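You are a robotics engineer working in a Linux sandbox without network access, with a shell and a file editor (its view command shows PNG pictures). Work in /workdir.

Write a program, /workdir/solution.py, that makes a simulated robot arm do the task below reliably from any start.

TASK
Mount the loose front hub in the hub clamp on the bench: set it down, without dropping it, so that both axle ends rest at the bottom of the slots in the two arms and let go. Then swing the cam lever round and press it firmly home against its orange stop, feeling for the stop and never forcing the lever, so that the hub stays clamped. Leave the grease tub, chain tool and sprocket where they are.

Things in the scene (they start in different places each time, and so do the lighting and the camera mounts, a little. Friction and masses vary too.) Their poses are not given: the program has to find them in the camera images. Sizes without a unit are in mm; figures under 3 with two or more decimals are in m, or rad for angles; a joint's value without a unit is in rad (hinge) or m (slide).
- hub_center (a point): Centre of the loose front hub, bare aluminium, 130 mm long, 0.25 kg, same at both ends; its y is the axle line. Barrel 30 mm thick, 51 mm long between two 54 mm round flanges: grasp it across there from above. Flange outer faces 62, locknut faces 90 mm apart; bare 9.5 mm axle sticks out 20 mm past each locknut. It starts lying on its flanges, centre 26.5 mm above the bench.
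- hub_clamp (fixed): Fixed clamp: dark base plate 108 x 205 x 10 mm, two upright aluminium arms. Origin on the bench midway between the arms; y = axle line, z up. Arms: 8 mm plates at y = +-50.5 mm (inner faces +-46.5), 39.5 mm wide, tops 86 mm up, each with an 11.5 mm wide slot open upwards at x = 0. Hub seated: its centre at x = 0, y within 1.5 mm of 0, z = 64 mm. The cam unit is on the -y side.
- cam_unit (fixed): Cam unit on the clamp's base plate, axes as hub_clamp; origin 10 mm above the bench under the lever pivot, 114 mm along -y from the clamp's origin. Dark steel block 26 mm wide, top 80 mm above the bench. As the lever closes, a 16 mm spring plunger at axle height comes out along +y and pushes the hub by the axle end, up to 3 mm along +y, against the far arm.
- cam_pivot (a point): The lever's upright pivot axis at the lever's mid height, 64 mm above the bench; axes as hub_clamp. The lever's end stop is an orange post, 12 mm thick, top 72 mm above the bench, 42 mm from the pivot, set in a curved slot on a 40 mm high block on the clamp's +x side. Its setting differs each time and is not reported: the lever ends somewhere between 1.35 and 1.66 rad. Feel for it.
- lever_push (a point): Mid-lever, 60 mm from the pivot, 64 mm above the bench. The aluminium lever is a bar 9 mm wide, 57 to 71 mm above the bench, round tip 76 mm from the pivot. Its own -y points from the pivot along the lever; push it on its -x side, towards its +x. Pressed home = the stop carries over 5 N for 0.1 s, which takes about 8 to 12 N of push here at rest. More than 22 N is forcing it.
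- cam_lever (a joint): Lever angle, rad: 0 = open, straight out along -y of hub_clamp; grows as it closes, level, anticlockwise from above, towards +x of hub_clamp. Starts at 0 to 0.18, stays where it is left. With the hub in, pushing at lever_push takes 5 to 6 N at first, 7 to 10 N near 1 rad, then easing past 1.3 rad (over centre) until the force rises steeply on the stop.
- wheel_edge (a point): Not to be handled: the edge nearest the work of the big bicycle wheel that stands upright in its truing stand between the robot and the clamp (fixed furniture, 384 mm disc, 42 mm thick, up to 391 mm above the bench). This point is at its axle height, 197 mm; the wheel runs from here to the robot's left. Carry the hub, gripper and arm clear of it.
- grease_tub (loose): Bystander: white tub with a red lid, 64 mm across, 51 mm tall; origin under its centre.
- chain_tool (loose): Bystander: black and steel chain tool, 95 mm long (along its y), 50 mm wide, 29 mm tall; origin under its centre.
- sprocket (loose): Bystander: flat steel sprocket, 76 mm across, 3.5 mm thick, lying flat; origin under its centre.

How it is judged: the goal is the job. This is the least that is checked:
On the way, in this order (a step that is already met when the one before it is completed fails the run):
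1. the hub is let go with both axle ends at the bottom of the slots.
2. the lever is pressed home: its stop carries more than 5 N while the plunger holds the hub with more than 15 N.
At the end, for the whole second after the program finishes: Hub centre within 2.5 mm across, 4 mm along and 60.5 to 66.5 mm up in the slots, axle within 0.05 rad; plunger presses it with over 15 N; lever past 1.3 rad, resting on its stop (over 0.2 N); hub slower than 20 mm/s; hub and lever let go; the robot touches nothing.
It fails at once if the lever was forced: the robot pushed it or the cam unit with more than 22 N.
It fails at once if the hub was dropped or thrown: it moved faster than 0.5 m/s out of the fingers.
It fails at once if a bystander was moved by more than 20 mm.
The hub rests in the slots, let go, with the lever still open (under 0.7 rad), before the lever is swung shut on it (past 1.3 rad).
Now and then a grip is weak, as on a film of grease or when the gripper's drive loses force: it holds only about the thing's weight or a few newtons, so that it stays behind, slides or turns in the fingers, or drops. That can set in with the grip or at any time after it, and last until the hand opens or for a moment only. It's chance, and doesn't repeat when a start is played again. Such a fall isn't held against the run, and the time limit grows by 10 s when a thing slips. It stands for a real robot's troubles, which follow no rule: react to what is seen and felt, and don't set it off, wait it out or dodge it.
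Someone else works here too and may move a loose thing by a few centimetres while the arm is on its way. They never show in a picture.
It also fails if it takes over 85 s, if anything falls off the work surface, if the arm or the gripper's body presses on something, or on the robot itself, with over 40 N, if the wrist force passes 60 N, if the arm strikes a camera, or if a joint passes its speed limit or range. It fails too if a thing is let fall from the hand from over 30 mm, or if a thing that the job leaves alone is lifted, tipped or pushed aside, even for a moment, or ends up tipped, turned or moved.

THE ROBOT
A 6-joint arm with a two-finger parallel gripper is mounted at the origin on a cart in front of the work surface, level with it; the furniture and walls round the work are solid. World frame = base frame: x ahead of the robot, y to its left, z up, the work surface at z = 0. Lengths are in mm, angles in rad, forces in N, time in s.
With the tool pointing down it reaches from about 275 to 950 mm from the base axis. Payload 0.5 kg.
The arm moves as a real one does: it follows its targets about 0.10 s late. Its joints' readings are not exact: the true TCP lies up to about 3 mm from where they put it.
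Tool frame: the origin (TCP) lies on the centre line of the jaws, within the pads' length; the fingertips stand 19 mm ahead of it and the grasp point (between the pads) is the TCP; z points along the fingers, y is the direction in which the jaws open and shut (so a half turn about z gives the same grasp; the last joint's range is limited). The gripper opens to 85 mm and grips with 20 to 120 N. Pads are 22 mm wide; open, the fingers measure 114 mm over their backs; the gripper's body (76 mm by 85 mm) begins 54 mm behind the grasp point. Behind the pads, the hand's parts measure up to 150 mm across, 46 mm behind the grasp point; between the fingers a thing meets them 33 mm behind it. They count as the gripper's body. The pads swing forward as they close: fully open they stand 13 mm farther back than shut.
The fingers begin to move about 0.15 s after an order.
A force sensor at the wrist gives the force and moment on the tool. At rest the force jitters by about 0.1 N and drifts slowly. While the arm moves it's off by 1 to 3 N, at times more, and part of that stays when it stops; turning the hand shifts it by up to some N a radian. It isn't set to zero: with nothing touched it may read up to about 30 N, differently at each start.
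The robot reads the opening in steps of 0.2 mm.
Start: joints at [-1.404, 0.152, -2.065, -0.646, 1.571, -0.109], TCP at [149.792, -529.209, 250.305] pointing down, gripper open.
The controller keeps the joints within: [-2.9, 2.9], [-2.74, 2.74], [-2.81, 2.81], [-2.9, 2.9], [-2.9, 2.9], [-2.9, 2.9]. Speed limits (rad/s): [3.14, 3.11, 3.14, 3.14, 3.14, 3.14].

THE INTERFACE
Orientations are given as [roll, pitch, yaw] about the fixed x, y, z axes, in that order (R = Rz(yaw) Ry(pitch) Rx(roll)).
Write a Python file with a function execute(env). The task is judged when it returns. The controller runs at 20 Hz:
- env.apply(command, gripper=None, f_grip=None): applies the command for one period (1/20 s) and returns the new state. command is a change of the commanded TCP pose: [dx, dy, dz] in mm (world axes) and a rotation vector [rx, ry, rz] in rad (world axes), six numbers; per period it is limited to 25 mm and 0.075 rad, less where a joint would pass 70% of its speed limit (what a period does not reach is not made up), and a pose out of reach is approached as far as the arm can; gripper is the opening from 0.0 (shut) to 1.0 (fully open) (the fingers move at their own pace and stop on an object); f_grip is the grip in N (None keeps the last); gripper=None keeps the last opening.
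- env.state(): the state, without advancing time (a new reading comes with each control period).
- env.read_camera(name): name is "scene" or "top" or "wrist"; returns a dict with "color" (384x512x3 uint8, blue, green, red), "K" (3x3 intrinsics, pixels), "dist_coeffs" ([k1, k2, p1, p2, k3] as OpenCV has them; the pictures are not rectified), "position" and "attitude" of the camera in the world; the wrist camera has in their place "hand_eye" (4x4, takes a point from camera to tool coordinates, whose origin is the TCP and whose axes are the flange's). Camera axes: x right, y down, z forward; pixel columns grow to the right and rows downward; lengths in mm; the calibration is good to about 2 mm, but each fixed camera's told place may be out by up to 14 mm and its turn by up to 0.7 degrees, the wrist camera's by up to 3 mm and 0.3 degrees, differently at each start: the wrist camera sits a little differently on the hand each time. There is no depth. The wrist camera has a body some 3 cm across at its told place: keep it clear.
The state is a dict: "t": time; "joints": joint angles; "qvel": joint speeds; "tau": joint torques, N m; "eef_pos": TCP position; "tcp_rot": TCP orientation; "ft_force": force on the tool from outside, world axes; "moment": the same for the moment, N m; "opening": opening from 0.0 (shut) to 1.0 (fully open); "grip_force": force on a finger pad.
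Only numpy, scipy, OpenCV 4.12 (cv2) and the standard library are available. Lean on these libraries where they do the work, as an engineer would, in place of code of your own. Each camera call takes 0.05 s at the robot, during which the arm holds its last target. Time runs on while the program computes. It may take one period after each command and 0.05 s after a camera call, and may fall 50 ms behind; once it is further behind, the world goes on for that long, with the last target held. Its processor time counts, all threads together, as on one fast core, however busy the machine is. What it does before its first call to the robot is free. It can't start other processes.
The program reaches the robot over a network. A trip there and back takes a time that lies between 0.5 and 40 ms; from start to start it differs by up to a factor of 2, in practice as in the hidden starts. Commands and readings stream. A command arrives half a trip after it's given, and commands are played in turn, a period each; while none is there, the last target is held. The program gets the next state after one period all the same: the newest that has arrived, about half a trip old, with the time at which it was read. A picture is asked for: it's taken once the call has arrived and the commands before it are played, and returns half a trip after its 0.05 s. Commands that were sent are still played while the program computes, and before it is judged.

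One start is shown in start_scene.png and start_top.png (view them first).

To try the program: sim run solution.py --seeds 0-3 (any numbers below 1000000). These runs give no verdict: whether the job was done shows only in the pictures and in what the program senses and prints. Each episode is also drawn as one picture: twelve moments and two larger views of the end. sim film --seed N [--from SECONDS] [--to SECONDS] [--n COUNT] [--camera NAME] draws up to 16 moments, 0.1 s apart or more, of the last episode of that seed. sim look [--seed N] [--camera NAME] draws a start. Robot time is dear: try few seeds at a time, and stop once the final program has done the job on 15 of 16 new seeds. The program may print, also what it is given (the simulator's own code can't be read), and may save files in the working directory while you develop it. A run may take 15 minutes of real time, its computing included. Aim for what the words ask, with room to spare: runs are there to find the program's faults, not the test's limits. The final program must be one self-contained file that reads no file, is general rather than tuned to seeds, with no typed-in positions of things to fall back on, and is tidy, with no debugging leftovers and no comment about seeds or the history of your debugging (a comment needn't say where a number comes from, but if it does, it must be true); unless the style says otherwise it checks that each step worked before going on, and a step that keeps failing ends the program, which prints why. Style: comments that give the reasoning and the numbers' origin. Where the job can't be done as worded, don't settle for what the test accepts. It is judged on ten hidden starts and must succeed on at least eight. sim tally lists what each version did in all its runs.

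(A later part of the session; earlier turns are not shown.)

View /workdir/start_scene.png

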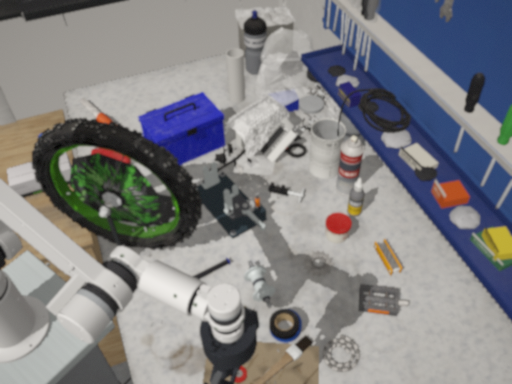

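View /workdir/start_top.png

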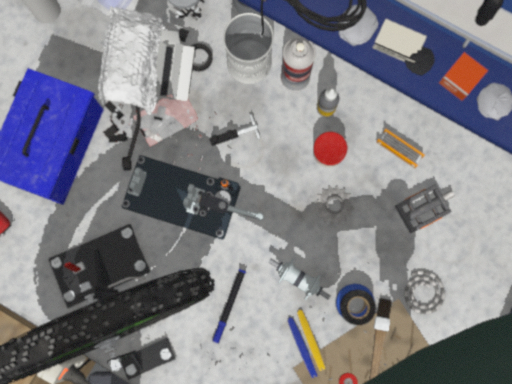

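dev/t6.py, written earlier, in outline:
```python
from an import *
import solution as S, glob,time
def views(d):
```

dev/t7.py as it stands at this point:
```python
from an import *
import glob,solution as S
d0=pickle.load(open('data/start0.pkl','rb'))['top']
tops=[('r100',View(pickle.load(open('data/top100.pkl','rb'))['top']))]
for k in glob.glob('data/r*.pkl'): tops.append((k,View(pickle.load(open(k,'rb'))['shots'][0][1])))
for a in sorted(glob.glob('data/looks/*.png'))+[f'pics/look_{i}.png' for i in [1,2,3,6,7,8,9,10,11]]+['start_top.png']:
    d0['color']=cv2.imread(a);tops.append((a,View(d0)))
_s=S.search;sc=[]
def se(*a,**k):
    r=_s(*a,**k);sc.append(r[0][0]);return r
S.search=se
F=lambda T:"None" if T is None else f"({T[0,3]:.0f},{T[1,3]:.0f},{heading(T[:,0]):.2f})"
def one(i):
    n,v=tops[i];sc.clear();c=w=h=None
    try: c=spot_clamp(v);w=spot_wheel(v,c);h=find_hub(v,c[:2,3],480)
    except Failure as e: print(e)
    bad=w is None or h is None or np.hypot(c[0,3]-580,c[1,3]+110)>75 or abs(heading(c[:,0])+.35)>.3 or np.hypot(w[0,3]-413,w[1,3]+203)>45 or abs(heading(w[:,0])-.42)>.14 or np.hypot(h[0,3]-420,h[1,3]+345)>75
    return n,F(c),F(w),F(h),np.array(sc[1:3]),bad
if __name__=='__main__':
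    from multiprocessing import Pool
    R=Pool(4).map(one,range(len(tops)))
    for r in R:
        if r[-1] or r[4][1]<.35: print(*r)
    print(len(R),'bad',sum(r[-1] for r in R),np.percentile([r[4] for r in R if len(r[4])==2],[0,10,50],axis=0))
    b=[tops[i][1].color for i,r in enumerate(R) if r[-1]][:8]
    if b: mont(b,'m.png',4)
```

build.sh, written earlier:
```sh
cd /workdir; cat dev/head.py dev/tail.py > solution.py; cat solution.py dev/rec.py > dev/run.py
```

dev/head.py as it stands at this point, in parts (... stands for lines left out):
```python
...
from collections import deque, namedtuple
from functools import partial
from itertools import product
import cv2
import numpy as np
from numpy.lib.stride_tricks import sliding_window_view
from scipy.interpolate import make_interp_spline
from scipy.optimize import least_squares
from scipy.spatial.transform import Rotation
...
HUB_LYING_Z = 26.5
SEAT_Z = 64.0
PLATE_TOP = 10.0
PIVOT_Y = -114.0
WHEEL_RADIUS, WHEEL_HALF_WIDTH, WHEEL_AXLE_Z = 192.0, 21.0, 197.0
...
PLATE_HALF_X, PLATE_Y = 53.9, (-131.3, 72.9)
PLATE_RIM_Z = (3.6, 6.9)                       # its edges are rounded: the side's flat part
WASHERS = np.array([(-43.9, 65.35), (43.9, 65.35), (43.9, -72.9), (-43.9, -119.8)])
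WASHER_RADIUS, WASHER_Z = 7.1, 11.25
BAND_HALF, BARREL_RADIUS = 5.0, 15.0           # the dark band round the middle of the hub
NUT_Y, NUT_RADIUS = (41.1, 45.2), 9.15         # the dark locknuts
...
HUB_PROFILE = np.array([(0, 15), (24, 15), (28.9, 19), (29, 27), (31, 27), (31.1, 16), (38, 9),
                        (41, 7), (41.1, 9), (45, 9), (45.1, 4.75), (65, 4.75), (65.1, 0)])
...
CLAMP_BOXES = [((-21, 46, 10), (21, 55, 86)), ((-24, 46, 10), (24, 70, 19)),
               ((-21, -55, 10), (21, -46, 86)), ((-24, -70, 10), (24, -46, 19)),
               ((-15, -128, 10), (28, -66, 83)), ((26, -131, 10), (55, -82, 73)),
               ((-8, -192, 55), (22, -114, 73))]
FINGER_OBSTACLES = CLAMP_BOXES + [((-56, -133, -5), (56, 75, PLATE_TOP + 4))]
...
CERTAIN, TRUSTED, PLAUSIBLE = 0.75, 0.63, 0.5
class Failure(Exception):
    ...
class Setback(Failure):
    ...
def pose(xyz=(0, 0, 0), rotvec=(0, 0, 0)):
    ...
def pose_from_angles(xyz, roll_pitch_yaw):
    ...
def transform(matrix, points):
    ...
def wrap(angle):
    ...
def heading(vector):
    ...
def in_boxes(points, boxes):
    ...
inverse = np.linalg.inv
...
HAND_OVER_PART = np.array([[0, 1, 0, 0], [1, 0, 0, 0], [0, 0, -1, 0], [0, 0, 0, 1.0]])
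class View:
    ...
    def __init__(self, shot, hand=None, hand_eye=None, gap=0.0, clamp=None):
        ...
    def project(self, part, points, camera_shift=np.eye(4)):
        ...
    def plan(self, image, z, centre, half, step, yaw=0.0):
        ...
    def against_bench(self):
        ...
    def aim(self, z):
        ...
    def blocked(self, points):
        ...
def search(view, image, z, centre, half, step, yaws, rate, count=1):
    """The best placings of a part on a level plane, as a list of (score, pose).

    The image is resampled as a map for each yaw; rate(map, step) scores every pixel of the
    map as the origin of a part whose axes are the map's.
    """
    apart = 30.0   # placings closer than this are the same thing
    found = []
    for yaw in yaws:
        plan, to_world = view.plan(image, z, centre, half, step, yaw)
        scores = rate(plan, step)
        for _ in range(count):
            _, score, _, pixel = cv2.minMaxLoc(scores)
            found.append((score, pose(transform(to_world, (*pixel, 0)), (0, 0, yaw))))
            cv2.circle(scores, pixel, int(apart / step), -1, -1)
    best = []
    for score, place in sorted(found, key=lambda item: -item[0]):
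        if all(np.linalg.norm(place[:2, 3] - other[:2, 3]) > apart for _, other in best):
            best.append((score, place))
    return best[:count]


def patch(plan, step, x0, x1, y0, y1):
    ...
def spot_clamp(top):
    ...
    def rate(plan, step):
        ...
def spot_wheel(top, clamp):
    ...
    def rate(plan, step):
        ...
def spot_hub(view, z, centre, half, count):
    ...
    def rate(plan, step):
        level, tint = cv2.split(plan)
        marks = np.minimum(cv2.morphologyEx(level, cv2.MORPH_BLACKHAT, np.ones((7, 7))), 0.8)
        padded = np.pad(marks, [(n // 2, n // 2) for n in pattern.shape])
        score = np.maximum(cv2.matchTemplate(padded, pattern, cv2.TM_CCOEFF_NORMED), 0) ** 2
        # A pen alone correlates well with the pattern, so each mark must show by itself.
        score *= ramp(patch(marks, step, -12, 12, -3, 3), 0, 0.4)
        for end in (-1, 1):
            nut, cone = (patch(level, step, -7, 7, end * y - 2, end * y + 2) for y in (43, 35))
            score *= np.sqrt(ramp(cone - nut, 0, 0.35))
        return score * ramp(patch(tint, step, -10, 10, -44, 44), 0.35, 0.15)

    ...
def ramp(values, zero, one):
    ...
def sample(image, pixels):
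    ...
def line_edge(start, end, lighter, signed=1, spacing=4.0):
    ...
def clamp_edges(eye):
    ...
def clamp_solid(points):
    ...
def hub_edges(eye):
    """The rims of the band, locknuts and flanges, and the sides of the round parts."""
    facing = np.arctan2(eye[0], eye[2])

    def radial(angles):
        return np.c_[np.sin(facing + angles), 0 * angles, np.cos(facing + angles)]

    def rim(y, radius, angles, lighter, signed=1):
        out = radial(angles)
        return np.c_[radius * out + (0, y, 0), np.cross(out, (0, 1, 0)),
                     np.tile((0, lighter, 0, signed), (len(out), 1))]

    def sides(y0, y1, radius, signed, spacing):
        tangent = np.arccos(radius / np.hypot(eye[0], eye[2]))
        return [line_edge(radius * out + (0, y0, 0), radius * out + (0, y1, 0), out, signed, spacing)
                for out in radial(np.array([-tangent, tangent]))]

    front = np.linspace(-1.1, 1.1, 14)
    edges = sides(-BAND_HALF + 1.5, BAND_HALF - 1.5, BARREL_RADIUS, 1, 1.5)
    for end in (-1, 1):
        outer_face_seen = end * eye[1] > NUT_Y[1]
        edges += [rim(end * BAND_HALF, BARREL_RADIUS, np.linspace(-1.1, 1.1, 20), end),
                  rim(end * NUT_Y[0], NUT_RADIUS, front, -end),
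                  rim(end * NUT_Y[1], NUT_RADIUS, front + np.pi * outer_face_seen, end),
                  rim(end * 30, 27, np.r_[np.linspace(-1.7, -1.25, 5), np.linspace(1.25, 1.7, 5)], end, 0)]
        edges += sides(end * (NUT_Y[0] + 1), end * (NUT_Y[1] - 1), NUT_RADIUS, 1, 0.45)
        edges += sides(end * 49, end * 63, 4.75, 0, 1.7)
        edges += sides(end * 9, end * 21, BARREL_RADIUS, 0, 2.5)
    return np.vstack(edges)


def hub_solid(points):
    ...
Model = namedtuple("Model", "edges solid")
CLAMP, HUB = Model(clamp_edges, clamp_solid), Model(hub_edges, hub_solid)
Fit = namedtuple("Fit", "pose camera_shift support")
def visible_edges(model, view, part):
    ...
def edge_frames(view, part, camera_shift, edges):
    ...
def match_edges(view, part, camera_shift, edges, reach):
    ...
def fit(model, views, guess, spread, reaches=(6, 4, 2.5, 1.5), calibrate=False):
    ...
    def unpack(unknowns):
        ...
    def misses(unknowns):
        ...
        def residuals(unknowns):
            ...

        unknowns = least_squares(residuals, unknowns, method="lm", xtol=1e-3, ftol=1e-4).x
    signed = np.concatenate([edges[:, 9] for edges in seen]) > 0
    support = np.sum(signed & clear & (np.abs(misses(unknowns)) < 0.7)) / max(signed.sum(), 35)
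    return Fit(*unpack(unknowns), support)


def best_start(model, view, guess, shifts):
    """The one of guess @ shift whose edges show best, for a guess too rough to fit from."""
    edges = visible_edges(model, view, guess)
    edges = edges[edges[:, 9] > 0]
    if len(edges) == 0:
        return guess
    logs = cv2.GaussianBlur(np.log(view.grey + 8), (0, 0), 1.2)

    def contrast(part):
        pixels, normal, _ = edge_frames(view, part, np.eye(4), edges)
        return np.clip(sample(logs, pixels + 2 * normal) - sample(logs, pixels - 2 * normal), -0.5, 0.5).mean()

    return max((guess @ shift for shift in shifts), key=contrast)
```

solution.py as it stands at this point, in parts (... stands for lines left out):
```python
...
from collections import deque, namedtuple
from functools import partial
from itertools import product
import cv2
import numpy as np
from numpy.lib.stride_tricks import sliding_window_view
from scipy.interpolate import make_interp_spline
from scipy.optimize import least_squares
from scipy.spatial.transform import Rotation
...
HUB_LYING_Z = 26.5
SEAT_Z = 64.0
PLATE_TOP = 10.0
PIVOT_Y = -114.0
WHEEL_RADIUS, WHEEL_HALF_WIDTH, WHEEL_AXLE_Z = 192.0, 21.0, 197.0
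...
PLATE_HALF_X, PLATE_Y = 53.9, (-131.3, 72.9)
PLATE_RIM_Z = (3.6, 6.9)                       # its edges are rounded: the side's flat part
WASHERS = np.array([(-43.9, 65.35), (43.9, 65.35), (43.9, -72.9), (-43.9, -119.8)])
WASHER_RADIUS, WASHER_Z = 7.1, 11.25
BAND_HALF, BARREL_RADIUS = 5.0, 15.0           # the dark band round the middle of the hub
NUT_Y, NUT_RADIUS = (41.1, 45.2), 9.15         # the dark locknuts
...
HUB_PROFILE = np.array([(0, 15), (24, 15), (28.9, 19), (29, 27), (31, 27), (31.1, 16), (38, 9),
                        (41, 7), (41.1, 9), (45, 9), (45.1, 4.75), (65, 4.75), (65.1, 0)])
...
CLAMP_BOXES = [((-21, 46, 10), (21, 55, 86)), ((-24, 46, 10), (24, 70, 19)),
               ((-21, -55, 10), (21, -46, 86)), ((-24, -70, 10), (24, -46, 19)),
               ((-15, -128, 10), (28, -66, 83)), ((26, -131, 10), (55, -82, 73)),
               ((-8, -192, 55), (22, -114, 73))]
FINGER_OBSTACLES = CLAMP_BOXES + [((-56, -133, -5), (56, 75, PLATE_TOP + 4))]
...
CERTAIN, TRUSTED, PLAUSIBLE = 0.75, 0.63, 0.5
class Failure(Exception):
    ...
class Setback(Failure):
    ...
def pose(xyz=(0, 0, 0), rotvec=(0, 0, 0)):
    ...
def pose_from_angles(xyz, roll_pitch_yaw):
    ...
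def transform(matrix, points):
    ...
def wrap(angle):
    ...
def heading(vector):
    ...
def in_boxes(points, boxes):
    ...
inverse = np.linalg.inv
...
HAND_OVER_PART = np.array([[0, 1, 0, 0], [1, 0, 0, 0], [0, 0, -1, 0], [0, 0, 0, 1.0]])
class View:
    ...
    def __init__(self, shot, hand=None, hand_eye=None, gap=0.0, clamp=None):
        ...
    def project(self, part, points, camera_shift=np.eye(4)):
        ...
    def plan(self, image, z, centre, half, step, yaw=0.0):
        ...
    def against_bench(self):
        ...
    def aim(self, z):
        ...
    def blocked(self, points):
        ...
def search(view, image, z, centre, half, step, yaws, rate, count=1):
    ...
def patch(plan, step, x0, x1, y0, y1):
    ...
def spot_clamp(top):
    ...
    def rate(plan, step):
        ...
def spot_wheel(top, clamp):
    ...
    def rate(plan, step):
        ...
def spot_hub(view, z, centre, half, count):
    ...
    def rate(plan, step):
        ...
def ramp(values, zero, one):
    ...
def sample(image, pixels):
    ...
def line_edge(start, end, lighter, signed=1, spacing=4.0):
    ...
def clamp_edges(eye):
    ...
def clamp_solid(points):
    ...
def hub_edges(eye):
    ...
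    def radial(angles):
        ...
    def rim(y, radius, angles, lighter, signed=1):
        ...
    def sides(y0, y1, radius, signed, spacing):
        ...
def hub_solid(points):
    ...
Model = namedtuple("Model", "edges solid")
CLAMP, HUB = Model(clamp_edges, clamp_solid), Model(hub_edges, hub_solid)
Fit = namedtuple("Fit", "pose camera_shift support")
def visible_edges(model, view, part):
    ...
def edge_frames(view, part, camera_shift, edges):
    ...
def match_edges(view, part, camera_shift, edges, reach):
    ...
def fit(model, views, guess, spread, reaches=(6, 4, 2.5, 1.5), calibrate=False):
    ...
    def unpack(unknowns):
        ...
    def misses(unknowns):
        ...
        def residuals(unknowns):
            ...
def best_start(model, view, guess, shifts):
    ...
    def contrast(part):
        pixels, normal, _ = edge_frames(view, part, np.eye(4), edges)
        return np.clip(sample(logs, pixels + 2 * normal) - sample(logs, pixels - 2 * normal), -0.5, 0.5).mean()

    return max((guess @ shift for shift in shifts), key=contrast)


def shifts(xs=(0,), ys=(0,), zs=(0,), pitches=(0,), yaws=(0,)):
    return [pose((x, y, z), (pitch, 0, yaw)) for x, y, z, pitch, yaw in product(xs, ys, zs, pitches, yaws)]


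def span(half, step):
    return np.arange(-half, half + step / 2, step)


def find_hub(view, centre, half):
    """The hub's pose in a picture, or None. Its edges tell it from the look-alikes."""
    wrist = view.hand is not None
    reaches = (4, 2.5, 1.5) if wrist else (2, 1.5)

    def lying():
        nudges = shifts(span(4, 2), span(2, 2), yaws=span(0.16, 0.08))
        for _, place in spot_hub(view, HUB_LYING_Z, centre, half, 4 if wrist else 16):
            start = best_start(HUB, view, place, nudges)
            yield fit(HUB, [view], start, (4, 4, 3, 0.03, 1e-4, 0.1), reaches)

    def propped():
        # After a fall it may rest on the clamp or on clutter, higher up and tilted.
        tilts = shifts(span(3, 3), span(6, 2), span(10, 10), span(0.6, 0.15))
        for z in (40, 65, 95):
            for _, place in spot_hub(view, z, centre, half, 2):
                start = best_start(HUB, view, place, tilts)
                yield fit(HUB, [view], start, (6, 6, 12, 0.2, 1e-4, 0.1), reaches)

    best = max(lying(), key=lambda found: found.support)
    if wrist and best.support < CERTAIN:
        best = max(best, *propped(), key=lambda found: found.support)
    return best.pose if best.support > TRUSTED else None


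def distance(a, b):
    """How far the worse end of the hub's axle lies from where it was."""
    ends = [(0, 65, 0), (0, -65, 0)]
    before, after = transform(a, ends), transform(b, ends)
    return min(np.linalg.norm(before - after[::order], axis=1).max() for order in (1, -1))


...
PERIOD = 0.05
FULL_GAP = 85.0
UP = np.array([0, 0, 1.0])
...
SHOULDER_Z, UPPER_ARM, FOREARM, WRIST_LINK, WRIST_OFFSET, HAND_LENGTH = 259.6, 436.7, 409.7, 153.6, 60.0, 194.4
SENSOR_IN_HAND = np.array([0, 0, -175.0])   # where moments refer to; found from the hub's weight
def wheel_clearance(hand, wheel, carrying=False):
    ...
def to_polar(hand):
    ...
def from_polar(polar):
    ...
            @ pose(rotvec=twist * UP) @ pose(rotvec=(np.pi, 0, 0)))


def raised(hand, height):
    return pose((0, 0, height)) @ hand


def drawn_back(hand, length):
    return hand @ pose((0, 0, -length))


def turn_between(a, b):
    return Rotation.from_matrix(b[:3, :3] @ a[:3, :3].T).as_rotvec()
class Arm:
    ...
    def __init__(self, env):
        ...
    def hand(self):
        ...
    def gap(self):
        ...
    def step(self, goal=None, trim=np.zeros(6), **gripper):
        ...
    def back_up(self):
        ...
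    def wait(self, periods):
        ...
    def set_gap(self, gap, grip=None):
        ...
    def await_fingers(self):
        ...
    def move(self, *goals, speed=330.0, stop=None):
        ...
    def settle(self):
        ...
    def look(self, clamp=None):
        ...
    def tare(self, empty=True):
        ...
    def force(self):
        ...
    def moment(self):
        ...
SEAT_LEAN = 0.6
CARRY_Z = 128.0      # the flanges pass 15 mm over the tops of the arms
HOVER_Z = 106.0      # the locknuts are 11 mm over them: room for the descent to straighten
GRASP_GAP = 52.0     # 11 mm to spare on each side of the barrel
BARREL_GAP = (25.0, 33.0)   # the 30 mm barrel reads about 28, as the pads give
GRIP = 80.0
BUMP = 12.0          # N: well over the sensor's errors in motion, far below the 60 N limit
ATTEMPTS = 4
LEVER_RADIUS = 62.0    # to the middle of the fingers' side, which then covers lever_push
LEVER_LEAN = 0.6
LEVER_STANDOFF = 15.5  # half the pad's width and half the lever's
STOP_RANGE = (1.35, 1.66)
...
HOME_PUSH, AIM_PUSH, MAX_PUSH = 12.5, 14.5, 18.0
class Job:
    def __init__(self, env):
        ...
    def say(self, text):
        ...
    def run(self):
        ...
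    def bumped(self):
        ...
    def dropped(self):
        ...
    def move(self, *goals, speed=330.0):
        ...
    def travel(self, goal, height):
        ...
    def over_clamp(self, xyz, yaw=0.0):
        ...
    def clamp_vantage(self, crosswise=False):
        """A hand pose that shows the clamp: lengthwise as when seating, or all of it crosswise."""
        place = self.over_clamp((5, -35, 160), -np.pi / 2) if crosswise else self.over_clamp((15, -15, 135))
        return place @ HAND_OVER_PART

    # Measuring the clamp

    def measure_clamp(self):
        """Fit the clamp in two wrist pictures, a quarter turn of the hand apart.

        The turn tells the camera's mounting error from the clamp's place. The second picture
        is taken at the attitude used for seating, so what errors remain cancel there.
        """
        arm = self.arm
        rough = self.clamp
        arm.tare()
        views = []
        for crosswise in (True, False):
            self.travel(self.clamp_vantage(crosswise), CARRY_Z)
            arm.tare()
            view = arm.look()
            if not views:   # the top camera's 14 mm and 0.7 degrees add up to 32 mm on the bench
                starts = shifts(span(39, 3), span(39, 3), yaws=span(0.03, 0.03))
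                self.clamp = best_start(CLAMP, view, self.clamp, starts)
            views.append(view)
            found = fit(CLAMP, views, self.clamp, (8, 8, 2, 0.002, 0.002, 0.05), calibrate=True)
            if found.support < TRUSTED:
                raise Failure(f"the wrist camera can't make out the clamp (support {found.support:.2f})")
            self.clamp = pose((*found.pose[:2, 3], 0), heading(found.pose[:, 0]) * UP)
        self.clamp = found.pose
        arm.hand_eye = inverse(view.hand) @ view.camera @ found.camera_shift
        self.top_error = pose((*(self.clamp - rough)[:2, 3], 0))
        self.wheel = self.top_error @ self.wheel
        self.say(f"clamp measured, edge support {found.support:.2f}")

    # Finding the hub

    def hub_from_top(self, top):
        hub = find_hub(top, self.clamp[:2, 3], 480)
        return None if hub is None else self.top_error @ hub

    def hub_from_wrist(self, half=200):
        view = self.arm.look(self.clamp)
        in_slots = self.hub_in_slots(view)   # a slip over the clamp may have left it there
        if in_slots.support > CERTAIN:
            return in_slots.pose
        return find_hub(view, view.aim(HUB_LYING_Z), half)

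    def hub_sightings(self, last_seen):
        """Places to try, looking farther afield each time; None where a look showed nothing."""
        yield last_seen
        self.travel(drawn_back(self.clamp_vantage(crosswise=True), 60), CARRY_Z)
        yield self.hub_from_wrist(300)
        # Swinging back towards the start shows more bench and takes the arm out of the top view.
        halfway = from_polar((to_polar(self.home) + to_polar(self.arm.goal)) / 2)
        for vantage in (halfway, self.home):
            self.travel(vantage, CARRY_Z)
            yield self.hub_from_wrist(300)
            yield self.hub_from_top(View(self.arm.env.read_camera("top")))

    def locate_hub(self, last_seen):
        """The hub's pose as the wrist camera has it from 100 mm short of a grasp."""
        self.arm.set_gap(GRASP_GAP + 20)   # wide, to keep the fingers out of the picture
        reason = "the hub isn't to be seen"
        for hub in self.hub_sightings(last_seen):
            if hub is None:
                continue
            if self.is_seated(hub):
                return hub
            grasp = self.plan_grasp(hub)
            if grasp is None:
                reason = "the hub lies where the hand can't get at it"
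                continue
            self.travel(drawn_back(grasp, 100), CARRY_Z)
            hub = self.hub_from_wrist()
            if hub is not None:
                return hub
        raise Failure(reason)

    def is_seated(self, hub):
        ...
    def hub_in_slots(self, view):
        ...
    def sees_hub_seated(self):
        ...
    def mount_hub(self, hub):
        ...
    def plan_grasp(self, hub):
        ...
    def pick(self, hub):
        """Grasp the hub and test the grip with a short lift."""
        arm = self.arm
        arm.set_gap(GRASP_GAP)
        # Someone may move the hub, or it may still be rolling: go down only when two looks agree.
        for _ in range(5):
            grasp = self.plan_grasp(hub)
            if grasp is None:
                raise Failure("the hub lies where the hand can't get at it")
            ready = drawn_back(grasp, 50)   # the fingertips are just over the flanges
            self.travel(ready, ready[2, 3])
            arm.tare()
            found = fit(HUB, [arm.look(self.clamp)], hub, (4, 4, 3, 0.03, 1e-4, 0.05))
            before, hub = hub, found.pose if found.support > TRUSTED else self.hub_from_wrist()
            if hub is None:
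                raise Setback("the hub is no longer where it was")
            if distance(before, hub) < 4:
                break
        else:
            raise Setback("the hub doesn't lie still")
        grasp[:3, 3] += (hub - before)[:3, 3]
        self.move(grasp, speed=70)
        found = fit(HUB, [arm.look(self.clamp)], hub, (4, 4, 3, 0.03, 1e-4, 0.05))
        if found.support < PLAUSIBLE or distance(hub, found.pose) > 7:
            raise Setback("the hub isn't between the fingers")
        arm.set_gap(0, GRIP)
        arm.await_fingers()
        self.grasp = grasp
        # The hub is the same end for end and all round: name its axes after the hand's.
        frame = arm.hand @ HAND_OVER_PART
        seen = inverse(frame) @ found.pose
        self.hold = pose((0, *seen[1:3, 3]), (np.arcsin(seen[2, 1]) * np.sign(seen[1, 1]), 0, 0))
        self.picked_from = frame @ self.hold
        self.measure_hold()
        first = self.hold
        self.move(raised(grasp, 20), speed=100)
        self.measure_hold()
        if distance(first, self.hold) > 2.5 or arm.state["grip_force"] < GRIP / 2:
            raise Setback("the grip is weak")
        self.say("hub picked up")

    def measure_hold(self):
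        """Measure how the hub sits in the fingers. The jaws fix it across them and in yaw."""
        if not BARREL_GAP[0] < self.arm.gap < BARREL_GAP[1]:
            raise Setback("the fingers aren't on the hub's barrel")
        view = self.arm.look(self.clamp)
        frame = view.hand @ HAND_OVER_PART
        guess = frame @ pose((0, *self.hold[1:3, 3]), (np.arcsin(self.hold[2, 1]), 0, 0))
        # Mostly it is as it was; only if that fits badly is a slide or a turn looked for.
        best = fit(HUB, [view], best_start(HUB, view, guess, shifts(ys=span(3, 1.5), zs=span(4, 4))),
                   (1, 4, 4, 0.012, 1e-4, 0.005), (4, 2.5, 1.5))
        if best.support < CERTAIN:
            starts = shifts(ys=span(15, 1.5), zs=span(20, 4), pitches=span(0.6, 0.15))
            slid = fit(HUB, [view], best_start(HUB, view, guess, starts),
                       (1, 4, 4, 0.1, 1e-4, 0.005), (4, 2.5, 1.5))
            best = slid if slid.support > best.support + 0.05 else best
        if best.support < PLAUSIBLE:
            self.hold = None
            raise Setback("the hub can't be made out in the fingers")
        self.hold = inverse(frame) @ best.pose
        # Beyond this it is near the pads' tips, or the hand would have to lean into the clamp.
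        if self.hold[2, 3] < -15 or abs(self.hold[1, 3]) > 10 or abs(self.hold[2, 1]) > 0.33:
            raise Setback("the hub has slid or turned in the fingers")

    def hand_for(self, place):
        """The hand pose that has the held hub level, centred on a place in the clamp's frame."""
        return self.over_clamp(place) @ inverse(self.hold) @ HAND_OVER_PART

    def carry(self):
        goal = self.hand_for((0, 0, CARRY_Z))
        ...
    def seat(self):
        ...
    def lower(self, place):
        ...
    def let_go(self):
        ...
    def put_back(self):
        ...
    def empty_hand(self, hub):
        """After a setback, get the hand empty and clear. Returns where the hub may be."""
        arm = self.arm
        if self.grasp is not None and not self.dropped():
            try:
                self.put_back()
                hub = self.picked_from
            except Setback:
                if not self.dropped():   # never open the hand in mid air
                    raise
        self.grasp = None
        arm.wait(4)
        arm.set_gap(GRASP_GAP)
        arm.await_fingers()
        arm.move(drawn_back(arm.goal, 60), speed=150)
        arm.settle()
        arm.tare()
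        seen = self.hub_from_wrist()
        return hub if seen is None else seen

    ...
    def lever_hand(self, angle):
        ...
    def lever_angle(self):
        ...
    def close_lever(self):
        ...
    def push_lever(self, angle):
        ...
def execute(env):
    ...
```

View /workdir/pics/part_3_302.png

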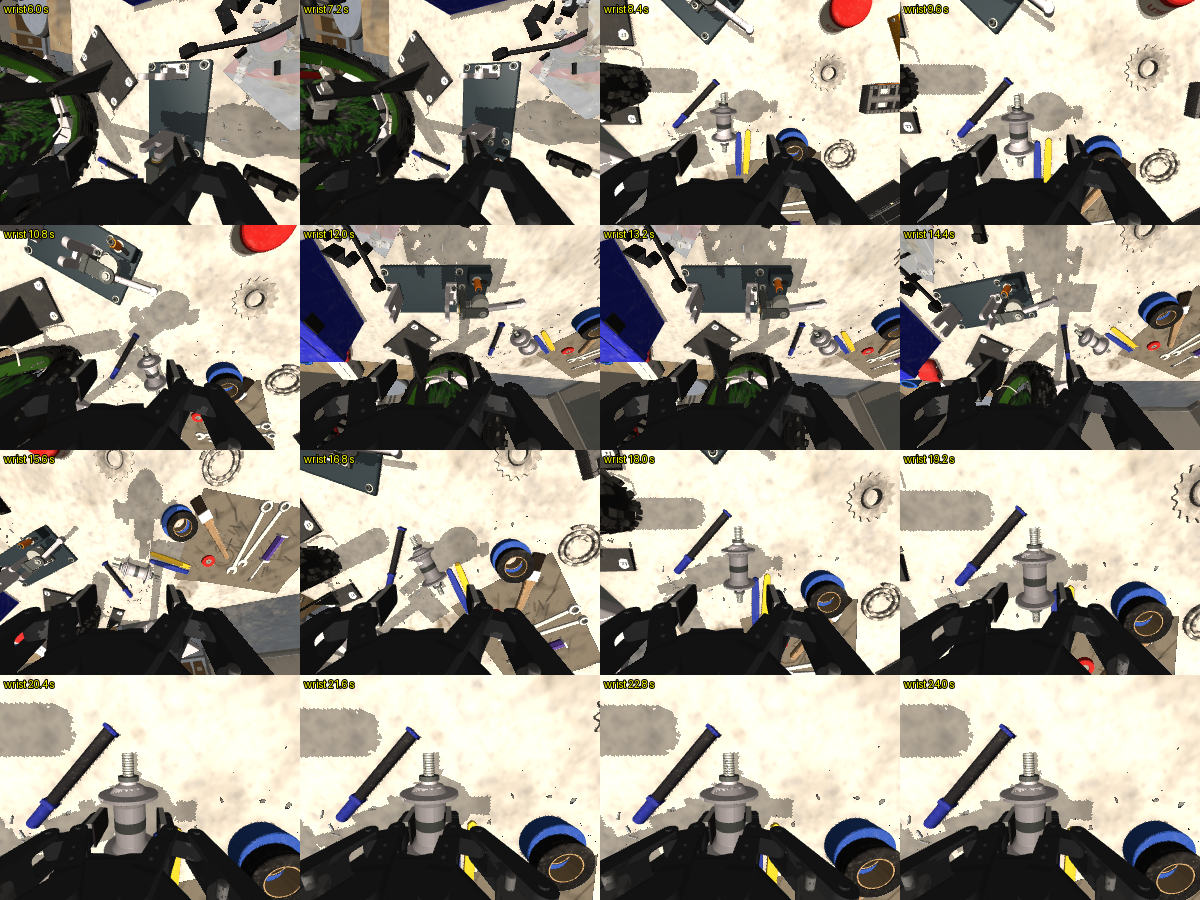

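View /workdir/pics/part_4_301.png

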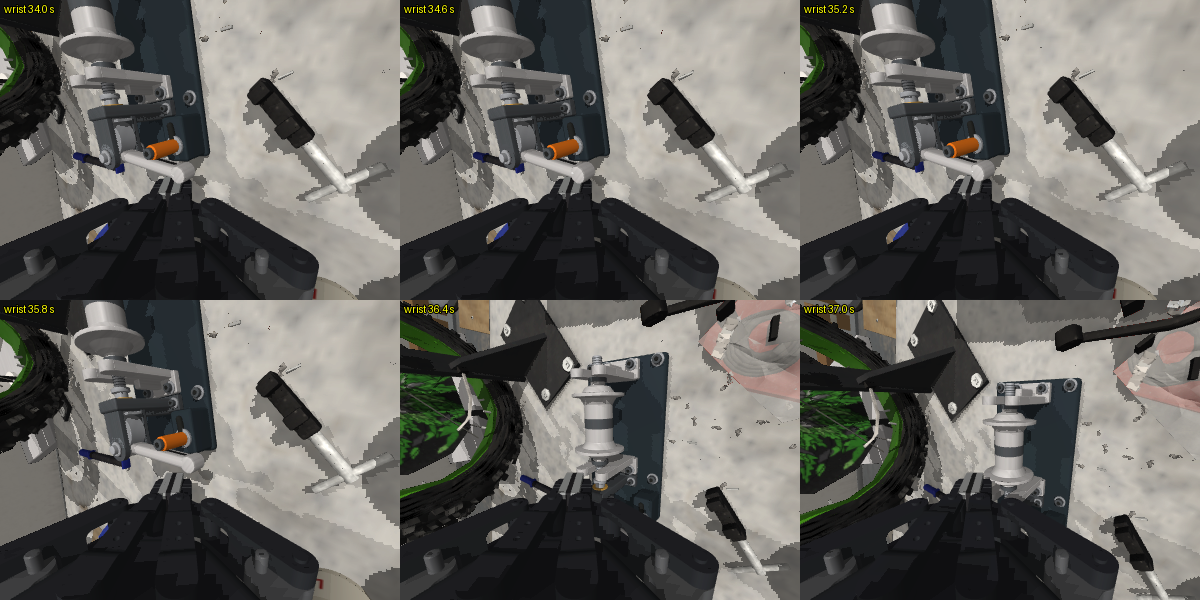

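```bash
cd /workdir; python3 - <<'E'
s=open('dev/head.py').read()
a=s.index("        for end in (-1, 1):\n            nut, cone");b=s.index("        return score * ramp(patch(tint")
s=s[:a]+'''        nuts = [ramp(patch(level, step, -7, 7, end * 35 - 2, end * 35 + 2)
                     - patch(level, step, -7, 7, end * 43 - 2, end * 43 + 2), 0, 0.35) for end in (-1, 1)]
        # Seen aslant from close by, the far locknut is behind its flange.
        worse = np.maximum(np.minimum(*nuts), 0.0 if view.hand is None else 0.5)
        score *= np.sqrt(np.maximum(*nuts) * worse)
'''+s[b:]
s=s.replace("so each mark must show by itself.","so the marks must show one by one.")
open('dev/head.py','w').write(s)
s=open('dev/tail.py').read()
s=s.replace("4 if wrist else 16","6 if wrist else 16")
s=s.replace('''            self.travel(drawn_back(grasp, 100), CARRY_Z)
''','''            # The camera sits to one side of the fingers: stand so that it is nearly over the hub.
            self.travel(drawn_back(grasp, 110) @ pose((-35, 0, 0)), CARRY_Z)
''').replace('"""The hub\'s pose as the wrist camera has it from 100 mm short of a grasp."""','"""The hub\'s pose as the wrist camera has it from a little way above."""')
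open('dev/tail.py','w').write(s)
E
sh dev/build.sh; cat > dev/t9.py <<'E'
from t6 import *
for k in ('9017','2416','29136','72851','13861','31891'):
    d=load(k);o=[]
    for t,v in views(d):
        if v.hand is None or v.gap<40: continue
        h=find_hub(v,v.aim(26.5),250);o.append(f"{t:.0f}:"+('-' if h is None else str(np.int32((inverse(d['clamp'])@h)[:3,3]))))
    print(k,*o)
E
python3 dev/t9.py; sim run dev/run.py --seeds 302;  sim run dev/run.py --seeds 100
```

```text
9017 3:- 6:- 9:- 11:[ -97 -280   25] 12:[ -96 -280   25] 17:[ -97 -281   25] 18:[ -97 -281   24] 19:[ -97 -281   25] 20:[ -97 -281   25] 30:-
2416 3:- 6:- 9:- 11:- 14:[  -6 -280   24] 15:[  -6 -281   24] 17:[  -6 -281   25] 26:-
29136 4:- 6:- 9:[ -91 -238   24] 11:[ -91 -238   25] 12:[ -90 -239   25] 22:-
72851 3:- 6:- 8:[ -40 -284   25] 10:[ -40 -284   25] 11:[ -40 -284   25] 21:[ 0 -1 62]
13861 3:- 6:- 8:[ -49 -306   24] 10:[ -49 -306   25] 11:[ -49 -306   25] 20:[ -52 -306   24] 21:[ -52 -306   24] 22:[ -52 -306   25] 24:[ -52 -306   25] 36:[ 0  0 62] 37:[ 0  0 62]
31891 3:- 6:- 9:[ -88 -261   24] 11:[ -87 -261   25] 12:[ -87 -261   25] 19:[ 104 -129   25] 23:- 26:- 31:[ 104 -129   25] 32:[ 104 -129   25] 34:[ 104 -129   25] 44:[ -68 -217   25] 49:- 52:[ -69 -216   25] 55:[ -69 -217   24] 56:[ -69 -217   24] 58:[ -68 -217   25] 68:[ 0  0 62] 69:[ 0  0 62]
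seed 302: ran (41.47 s, 2.27 s of it while the program computed)
  peaks (forces smoothed over 0.04 s; joint_speed as a share of its limit): {'wrist_N': 15.06, 'joint_speed': 0.38}; upsets: ['hub was moved 35 mm at 1.6 s']
  printed:
    rec 35290
      5.8 s  clamp measured, edge support 0.97
     13.8 s  hub picked up
     23.0 s  the hub rests in the slots
     38.8 s  lever pressed home at 1.61 rad with 14.0 N
     40.1 s  done: the hub is clamped
seed 302 drawn, picture: /workdir/pics/film_26_302.png
1 run
seed 100: ran (40.09 s, 2.36 s of it while the program computed)
  peaks (forces smoothed over 0.04 s; joint_speed as a share of its limit): {'wrist_N': 15.14, 'joint_speed': 0.38}
  printed:
    rec 74470
      5.7 s  clamp measured, edge support 0.96
     13.1 s  hub picked up
     21.4 s  the hub rests in the slots
     37.4 s  lever pressed home at 1.56 rad with 14.0 N
     38.7 s  done: the hub is clamped
seed 100 drawn, picture: /workdir/pics/film_27_100.png
1 run
```

```bash
cd /workdir; cat > dev/t10.py <<'E'
from t6 import *
nud=shifts(span(4,2),span(2,2),yaws=span(.16,.08));ims=[]
for k,tt,true in (('9017',9.4,(-97,-280)),('2416',11.4,(-6,-280)),('31891',49.2,(-69,-217)),('9017',29.9,(0,0))):
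    d=load(k)
    for t,v in views(d):
        if abs(t-tt)>.2: continue
        z=63 if true==(0,0) else 26.5
        T=d['clamp']@pose((*true,z));c=spot_hub(v,z,v.aim(26.5),250,20)
        print(k,[(i,round(s,2),round(float(fit(HUB,[v],best_start(HUB,v,P,nud),(4,4,3,.03,1e-4,.1),(4,2.5,1.5)).support),2)) for i,(s,P) in enumerate(c) if np.linalg.norm((P-T)[:2,3])<20],[round(s,2) for s,P in c[:8]])
        L=v.against_bench();u=v.project(T,[(0,12,15),(0,-12,15),(0,0,15)]).astype(int);print(L[u[:,1],u[:,0]])
        im=v.color.copy()
        for s,P in c[:6]: cv2.polylines(im,[np.int32(v.project(P,[(0,-65,0),(0,65,0)]))],False,(0,0,255))
        ims.append(im)
mont(ims,'m.png',4)
E
python3 dev/t10.py
```

View /workdir/m.png

```text
9017 [(13, 0.09, 0.19)] [0.42, 0.26, 0.19, 0.19, 0.18, 0.15, 0.15, 0.14]
[[-0.57 -0.57 -0.61]
 [ 0.04  0.04  0.  ]
 [-0.65 -0.71 -0.76]]
2416 [(6, 0.22, 0.84)] [0.4, 0.32, 0.29, 0.28, 0.24, 0.22, 0.22, 0.22]
[[ 0.18  0.14  0.12]
 [ 0.15  0.11  0.1 ]
 [-0.41 -0.5  -0.55]]
31891 [] [0.49, 0.38, 0.31, 0.29, 0.29, 0.27, 0.26, 0.26]
[[ 0.02  0.01 -0.  ]
 [ 0.11  0.09  0.1 ]
 [-0.77 -0.85 -0.84]]
9017 [(1, 0.31, 0.19)] [0.61, 0.31, 0.25, 0.21, 0.21, 0.19, 0.17, 0.17]
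[[-0.53 -0.52 -0.54]
 [ 0.09  0.06  0.03]
 [-1.1  -1.15 -1.2 ]]
```

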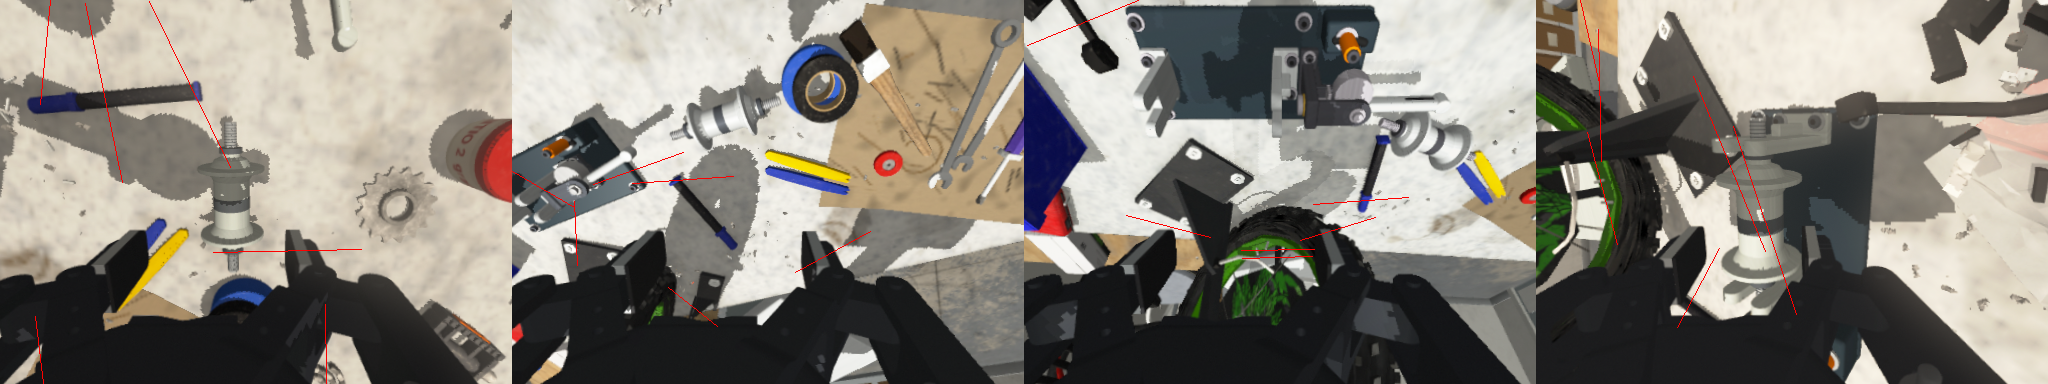

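```bash
cd /workdir; python3 - <<'E'
s=open('dev/head.py').read()
a=s.index("def best_start");
s=s[:a]+'''def best_start(model, view, guess, shifts):
    """The one of guess @ shift whose edges show best, for a guess too rough to fit from."""
    edges = visible_edges(model, view, guess)
    edges = edges[edges[:, 9] > 0]
    if len(edges) == 0:
        return guess
    # Two probes on the part for each edge point, two pixels to its lighter and its darker side.
    points, lighter = edges[:, :3], edges[:, 6:9]
    pixels, normal, _ = edge_frames(view, guess, np.eye(4), edges)
    pixels_per_mm = np.sum((view.project(guess, points + lighter) - pixels) * normal, axis=1)
    offset = 2 * lighter / np.maximum(pixels_per_mm, 0.2)[:, None]
    projections = (view.K @ (inverse(view.camera) @ guess @ shifts)[:, :3]).astype(np.float32)
    logs = cv2.GaussianBlur(np.log(view.grey + 8), (0, 0), 1.2)

    def probe(places):
        rays = np.c_[places, np.ones(len(places))].astype(np.float32) @ projections.transpose(0, 2, 1)
        return sample(logs, rays[..., :2] / rays[..., 2:])

    contrast = np.clip(probe(points + offset) - probe(points - offset), -0.3, 0.3).mean(axis=1)
    return guess @ shifts[contrast.argmax()]
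'''
s=s.replace('''    apart = 30.0   # placings closer than this are the same thing
''','''    apart = 20.0   # placings closer than this, and about parallel, are the same
''').replace('''        if all(np.linalg.norm(place[:2, 3] - other[:2, 3]) > apart for _, other in best):
            best.append((score, place))
    return best[:count]''','''        if all(np.linalg.norm(place[:2, 3] - other[:2, 3]) > apart or abs(place[:3, 1] @ other[:3, 1]) < 0.95
               for _, other in best):
            best.append((score, place))
            if len(best) == count:
                break
    return best''').replace("0.0 if view.hand is None else 0.5)","0.0 if view.hand is None else 0.15)")
open('dev/head.py','w').write(s)
s=open('dev/tail.py').read()
a=s.index("def shifts");b=s.index("def span")
s=s[:a]+'''def shifts(xs=(0,), ys=(0,), zs=(0,), pitches=(0,), yaws=(0,)):
    """Every combination of small moves and turns, as a stack of poses."""
    turns = np.array([pose(rotvec=(pitch, 0, yaw)) for pitch, yaw in product(pitches, yaws)])
    moves = np.zeros((len(xs) * len(ys) * len(zs), 1, 4, 4))
    moves[:, 0, :3, 3] = list(product(xs, ys, zs))
    return (moves + turns).reshape(-1, 4, 4)


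'''+s[b:]
a=s.index("def find_hub");b=s.index("def distance")
s=s[:a]+'''def find_hub(view, centre, half, expected=None):
    """The hub's pose in a picture, or None. Its edges tell it from the look-alikes."""
    wrist = view.hand is not None

    def starts():
        """Rough poses, the likelier first, each with how far out it may be."""
        lying, propped = (4, 4, 3, 0.03, 1e-4, 0.1), (6, 6, 12, 0.2, 1e-4, 0.1)
        nudges = shifts(span(4, 2), span(4, 2), yaws=span(0.16, 0.08))
        if expected is not None:   # someone may have moved it by a few centimetres
            near = shifts(span(48, 3), span(48, 2), yaws=span(0.48, 0.08))
            yield best_start(HUB, view, best_start(HUB, view, expected, near), nudges), lying
        for _, place in spot_hub(view, HUB_LYING_Z, centre, half, 20):
            yield best_start(HUB, view, place, nudges), lying
        if wrist:   # after a fall it may rest on the clamp or on clutter, higher up and tilted
            tilts = shifts(span(4, 2), span(6, 2), span(10, 10), span(0.6, 0.15), span(0.1, 0.1))
            for z in (40, 65, 95):
                for _, place in spot_hub(view, z, centre, half, 4):
                    yield best_start(HUB, view, place, tilts), propped

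    best = Fit(None, None, TRUSTED)
    for start, spread in starts():
        found = fit(HUB, [view], start, spread, (4, 2.5, 1.5) if wrist else (2, 1.5))
        if found.support > CERTAIN:
            return found.pose
        if found.support > best.support:
            best = found
    return best.pose


'''+s[b:]
s=s.replace("def hub_from_wrist(self, half=200):","def hub_from_wrist(self, expected=None, half=200):").replace("view.aim(HUB_LYING_Z), half)","view.aim(HUB_LYING_Z), half, expected)").replace("hub_from_wrist(300)","hub_from_wrist(half=300)")
s=s.replace("            hub = self.hub_from_wrist()\n","            hub = self.hub_from_wrist(hub)\n").replace("else self.hub_from_wrist()","else self.hub_from_wrist(hub)").replace("seen = self.hub_from_wrist()","seen = self.hub_from_wrist(hub)")
open('dev/tail.py','w').write(s)
E
sh dev/build.sh; cat > dev/t9.py <<'E'
from t6 import *
from multiprocessing import Pool
def job(k):
    d=load(k);o=[];rng=np.random.default_rng(1);ok=n=0;tt=[]
    fits=[f for f in d.get('fits',[]) if 'hub' in f]
    for t,v in views(d):
        if v.hand is None or v.gap<40: continue
        t0=time.process_time();h=find_hub(v,v.aim(26.5),250);o.append(f"{t:.0f}:"+('-' if h is None else str(np.int32((inverse(d['clamp'])@h)[:3,3])))+f"({time.process_time()-t0:.1f})")
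        if h is not None and h[2,3]<35 and v.hand[2,3]>100:
            import solution as S;sp=S.spot_hub;S.spot_hub=lambda *a:[]
            for i in range(6):
                t0=time.process_time();g=find_hub(v,(0,0),1,h@pose((*rng.uniform(-40,40,2),0),(0,0,rng.uniform(-.3,.3))));n+=1;ok+=g is not None and distance(g,h)<3;tt.append(time.process_time()-t0)
            S.spot_hub=sp
    return k,*o,'hint only',ok,n,np.mean(tt)
if __name__=='__main__':
    for r in Pool(4).map(job,('9017','2416','29136','72851','13861','31891','35290','74470')):print(*r)
E
python3 dev/t9.py; python3 dev/t7.py
```

```text
9017 3:-(2.1) 6:-(2.2) 9:[ -96 -280   25](0.5) 11:[ -97 -280   25](0.5) 12:[ -96 -280   25](0.3) 17:[ -97 -281   25](0.3) 18:[ -97 -281   24](0.3) 19:[ -97 -281   25](0.5) 20:[ -97 -281   25](0.3) 30:-(2.2) hint only 12 12 0.1369575819166667
2416 3:-(2.0) 6:-(2.2) 9:-(2.3) 11:[  -6 -280   25](0.3) 14:[  -6 -280   24](0.3) 15:[  -6 -281   24](0.3) 17:[  -6 -281   25](0.3) 26:-(2.2) hint only 12 12 0.13487947
29136 4:-(2.1) 6:-(2.2) 9:[ -91 -238   24](0.3) 11:[ -91 -238   25](0.6) 12:[ -90 -239   25](0.5) 22:[ 0  0 62](1.7) hint only 6 6 0.15229647200000004
72851 3:-(2.1) 6:-(2.2) 8:[ -40 -284   25](0.3) 10:[ -40 -284   25](0.3) 11:[ -40 -284   25](0.3) 21:[ 0 -1 62](1.7) hint only 6 6 0.14090766833333332
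13861 3:-(2.2) 6:-(2.4) 8:[ -49 -306   24](0.3) 10:[ -49 -306   25](0.3) 11:[ -49 -306   25](0.3) 20:[ -52 -306   24](0.3) 21:[ -52 -306   24](0.3) 22:[ -52 -306   25](0.3) 24:[ -52 -306   25](0.3) 36:[ 0  0 62](1.8) 37:[ 0  0 62](1.7) hint only 12 12 0.1397528892500001
31891 3:-(2.2) 6:-(2.4) 9:[ -88 -261   24](0.3) 11:[ -87 -261   25](0.3) 12:[ -87 -261   25](0.3) 19:[ 104 -129   25](0.3) 23:-(2.2) 26:-(2.3) 31:[ 104 -129   25](0.3) 32:[ 104 -129   25](0.3) 34:[ 104 -129   25](0.3) 44:[ -68 -217   25](0.3) 49:-(2.1) 52:[ -69 -216   25](0.3) 55:[ -69 -217   24](0.3) 56:[ -69 -217   24](0.3) 58:[ -68 -217   25](0.4) 68:[ 0  0 62](1.7) 69:[ 0  0 62](1.6) hint only 24 24 0.13952750312499992
35290 3:-(2.3) 6:-(2.2) 9:[-145 -262   24](0.3) 11:[-145 -261   25](0.5) 12:[-145 -262   25](0.3) 23:-(2.4) hint only 6 6 0.13417268983333397
74470 3:-(2.2) 6:-(2.3) 9:[ -24 -292   24](0.3) 10:[ -24 -292   25](0.3) 12:[ -24 -293   25](0.4) 21:[ 0  0 62](1.7) hint only 6 6 0.14483963983333403
data/looks/242.png (573,-112,-0.42) (437,-217,0.57) (433,-367,2.60) [0.47 0.55] True
92 bad 1 [[0.31 0.49]
 [0.41 0.54]
 [0.54 0.63]]
```

```bash
cd /workdir; cat > dev/t11.py <<'E'
from t6 import *
rng=np.random.default_rng(0)
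for k in ('9017','2416','29136','72851','13861','31891','35290','74470'):
    d=load(k);n,r,s=d['shots'][1];v=View(r,pose_from_angles(s['eef_pos'],s['tcp_rot']),None,85);o=[]
    for i in range(10):
        g=d['clamp']@pose((*rng.uniform(-32,32,2),0),(0,0,rng.uniform(-.04,.04)));g[2,3]=0
        f=fit(CLAMP,[v],best_start(CLAMP,v,g,shifts(span(39,3),span(39,3),yaws=span(.03,.03))),(8,8,2,.002,.002,.05),calibrate=True);o.append((f.support,np.linalg.norm((f.pose-d['clamp'])[:3,3])))
    o=np.array(o);h=[]
    for t,v in views(d):
        if v.hand is None or not 22<v.gap<35: continue
        F=v.hand@HAND_OVER_PART
        if (inverse(d['clamp'])@F)[2,3]<70 and np.linalg.norm((F-d['clamp'])[:2,3])<20: continue
        for i in range(2):
            g=F@pose((0,rng.uniform(-10,10),rng.uniform(-8,6)),(rng.uniform(-.3,.3),0,0))
            f=fit(HUB,[v],best_start(HUB,v,g,shifts(ys=span(15,1.5),zs=span(20,4),pitches=span(.6,.15))),(1,4,4,.1,1e-4,.005),(4,2.5,1.5));H=inverse(F)@f.pose;h.append((f.support,abs(H[1,3]),abs(H[2,1])))
    h=np.array(h);print(k,'clamp',o[:,0].min(),o[:,1].max(),'hold',h[:,0].min(),h[:,1:].max(0))
E
python3 dev/t11.py
```

```text
9017 clamp 0.9090909090909091 2.4319517409250215 hold 0.7966101694915254 [0.74 0.02]
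2416 clamp 0.5081967213114754 11.425704041990658 hold 0.7540983606557377 [0.59 0.02]
29136 clamp 0.9421487603305785 1.0478316625960242 hold 0.6610169491525424 [2.29 0.06]
72851 clamp 0.967479674796748 0.5315043335396139 hold 0.8813559322033898 [0.31 0.03]
13861 clamp 0.9508196721311475 2.4768388655412 hold 0.32786885245901637 [5.77 0.19]
31891 clamp 0.9836065573770492 1.3429535521920983 hold 0.4626865671641791 [8.21 0.38]
35290 clamp 0.975 1.547423562210383 hold 0.8524590163934426 [0.21 0.02]
74470 clamp 0.9495798319327731 0.8784380238896797 hold 0.7288135593220338 [0.18 0.01]
```

```bash
cd /workdir; python3 - <<'E'
s=open('dev/tail.py').read()
a=s.index("            if not views:   # the top");b=s.index("            views.append(view)")
s=s[:a]+'''            if not views:
                self.clamp = self.lock_on_clamp(view)
'''+s[b:]
s=s.replace('''    def measure_clamp(self):''','''    def lock_on_clamp(self, view):
        """Correct the top camera's estimate, which may be 32 mm out (14 mm and 0.7 degrees)."""
        start = best_start(CLAMP, view, self.clamp, shifts(span(39, 2), span(39, 2), yaws=span(0.06, 0.03)))
        # The long sides are plain to see but leave y open, so search along them once they fit.
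        start = fit(CLAMP, [view], start, (8, 8, 3, 0.002, 0.002, 0.05)).pose
        return level(best_start(CLAMP, view, start, shifts(ys=span(40, 0.5))))

    def measure_clamp(self):''')
s=s.replace("self.clamp = pose((*found.pose[:2, 3], 0), heading(found.pose[:, 0]) * UP)","self.clamp = level(found.pose)")
s=s.replace('''def drawn_back(''','''def level(part):
    """The same place and heading, flat on the bench."""
    return pose((*part[:2, 3], 0), heading(part[:, 0]) * UP)


def drawn_back(''').replace("def level(part)","def on_bench(part)").replace("return level(best","return on_bench(best").replace("= level(found","= on_bench(found")
a=s.index("        if best.support < CERTAIN:\n            starts");b=s.index("        if best.support < PLAUSIBLE:\n            self.hold = None")
s=s[:a]+'''        if best.support < CERTAIN:
            slid = self.fit_slid_hub(view)
            best = slid if slid.support > best.support + 0.05 else best
'''+s[b:]
s=s.replace('''    def hand_for(self''','''    @staticmethod
    def fit_slid_hub(view):
        """The best fit of a hub anywhere between the pads. Which edges show depends on its pitch."""
        starts = shifts(ys=span(15, 1), zs=np.arange(-22, 9, 2), pitches=span(0.05, 0.05))
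        guesses = view.hand @ HAND_OVER_PART @ shifts(pitches=span(0.6, 0.15))
        fits = [fit(HUB, [view], best_start(HUB, view, guess, starts), (1, 4, 4, 0.1, 1e-4, 0.005), (4, 2.5, 1.5))
                for guess in guesses]
        return max(fits, key=lambda found: found.support)

    def hand_for(self''')
open('dev/tail.py','w').write(s)
s=open('dev/t11.py').read()
s=s.replace("best_start(CLAMP,v,g,shifts(span(39,3),span(39,3),yaws=span(.03,.03)))","Job.lock_on_clamp(type('o',(),dict(clamp=g)),v)").replace("range(10)","range(30)").replace("range(2)","range(1)")
s=s.replace("f=fit(HUB,[v],best_start(HUB,v,g,shifts(ys=span(15,1.5),zs=span(20,4),pitches=span(.6,.15))),(1,4,4,.1,1e-4,.005),(4,2.5,1.5));","import time;t0=time.process_time();v.hand=g@HAND_OVER_PART;f=Job.fit_slid_hub(v);dt=time.process_time()-t0;").replace("h[:,1:].max(0))","h[:,1:].max(0),dt)")
open('dev/t11.py','w').write(s)
E
sh dev/build.sh; python3 dev/t11.py
```

```text
9017 clamp 0.9090909090909091 2.343111324140267 hold 0.0 [8.55 0.78] 0.34678531700000015
2416 clamp 0.8617886178861789 1.2760709008693603 hold 0.8028169014084507 [1.18 0.03] 0.3365581389999992
29136 clamp 0.9421487603305785 0.9598401897638822 hold 0.0 [7.94 0.77] 0.3381408980000007
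72851 clamp 0.967479674796748 0.37682550020165184 hold 0.7894736842105263 [0.29 0.03] 0.3234411580000014
13861 clamp 0.9508196721311475 2.2524412853767193 hold 0.7142857142857143 [1.01 0.03] 0.3642471100000009
31891 clamp 0.9836065573770492 1.3188742595999372 hold 0.6 [2.39 0.22] 0.35415597200000093
35290 clamp 0.975 1.475518329758152 hold 0.6857142857142857 [0.57 0.03] 0.32595185999999643
74470 clamp 0.9495798319327731 0.7784257446139555 hold 0.7368421052631579 [0.21 0.01] 0.33985462100000063
```

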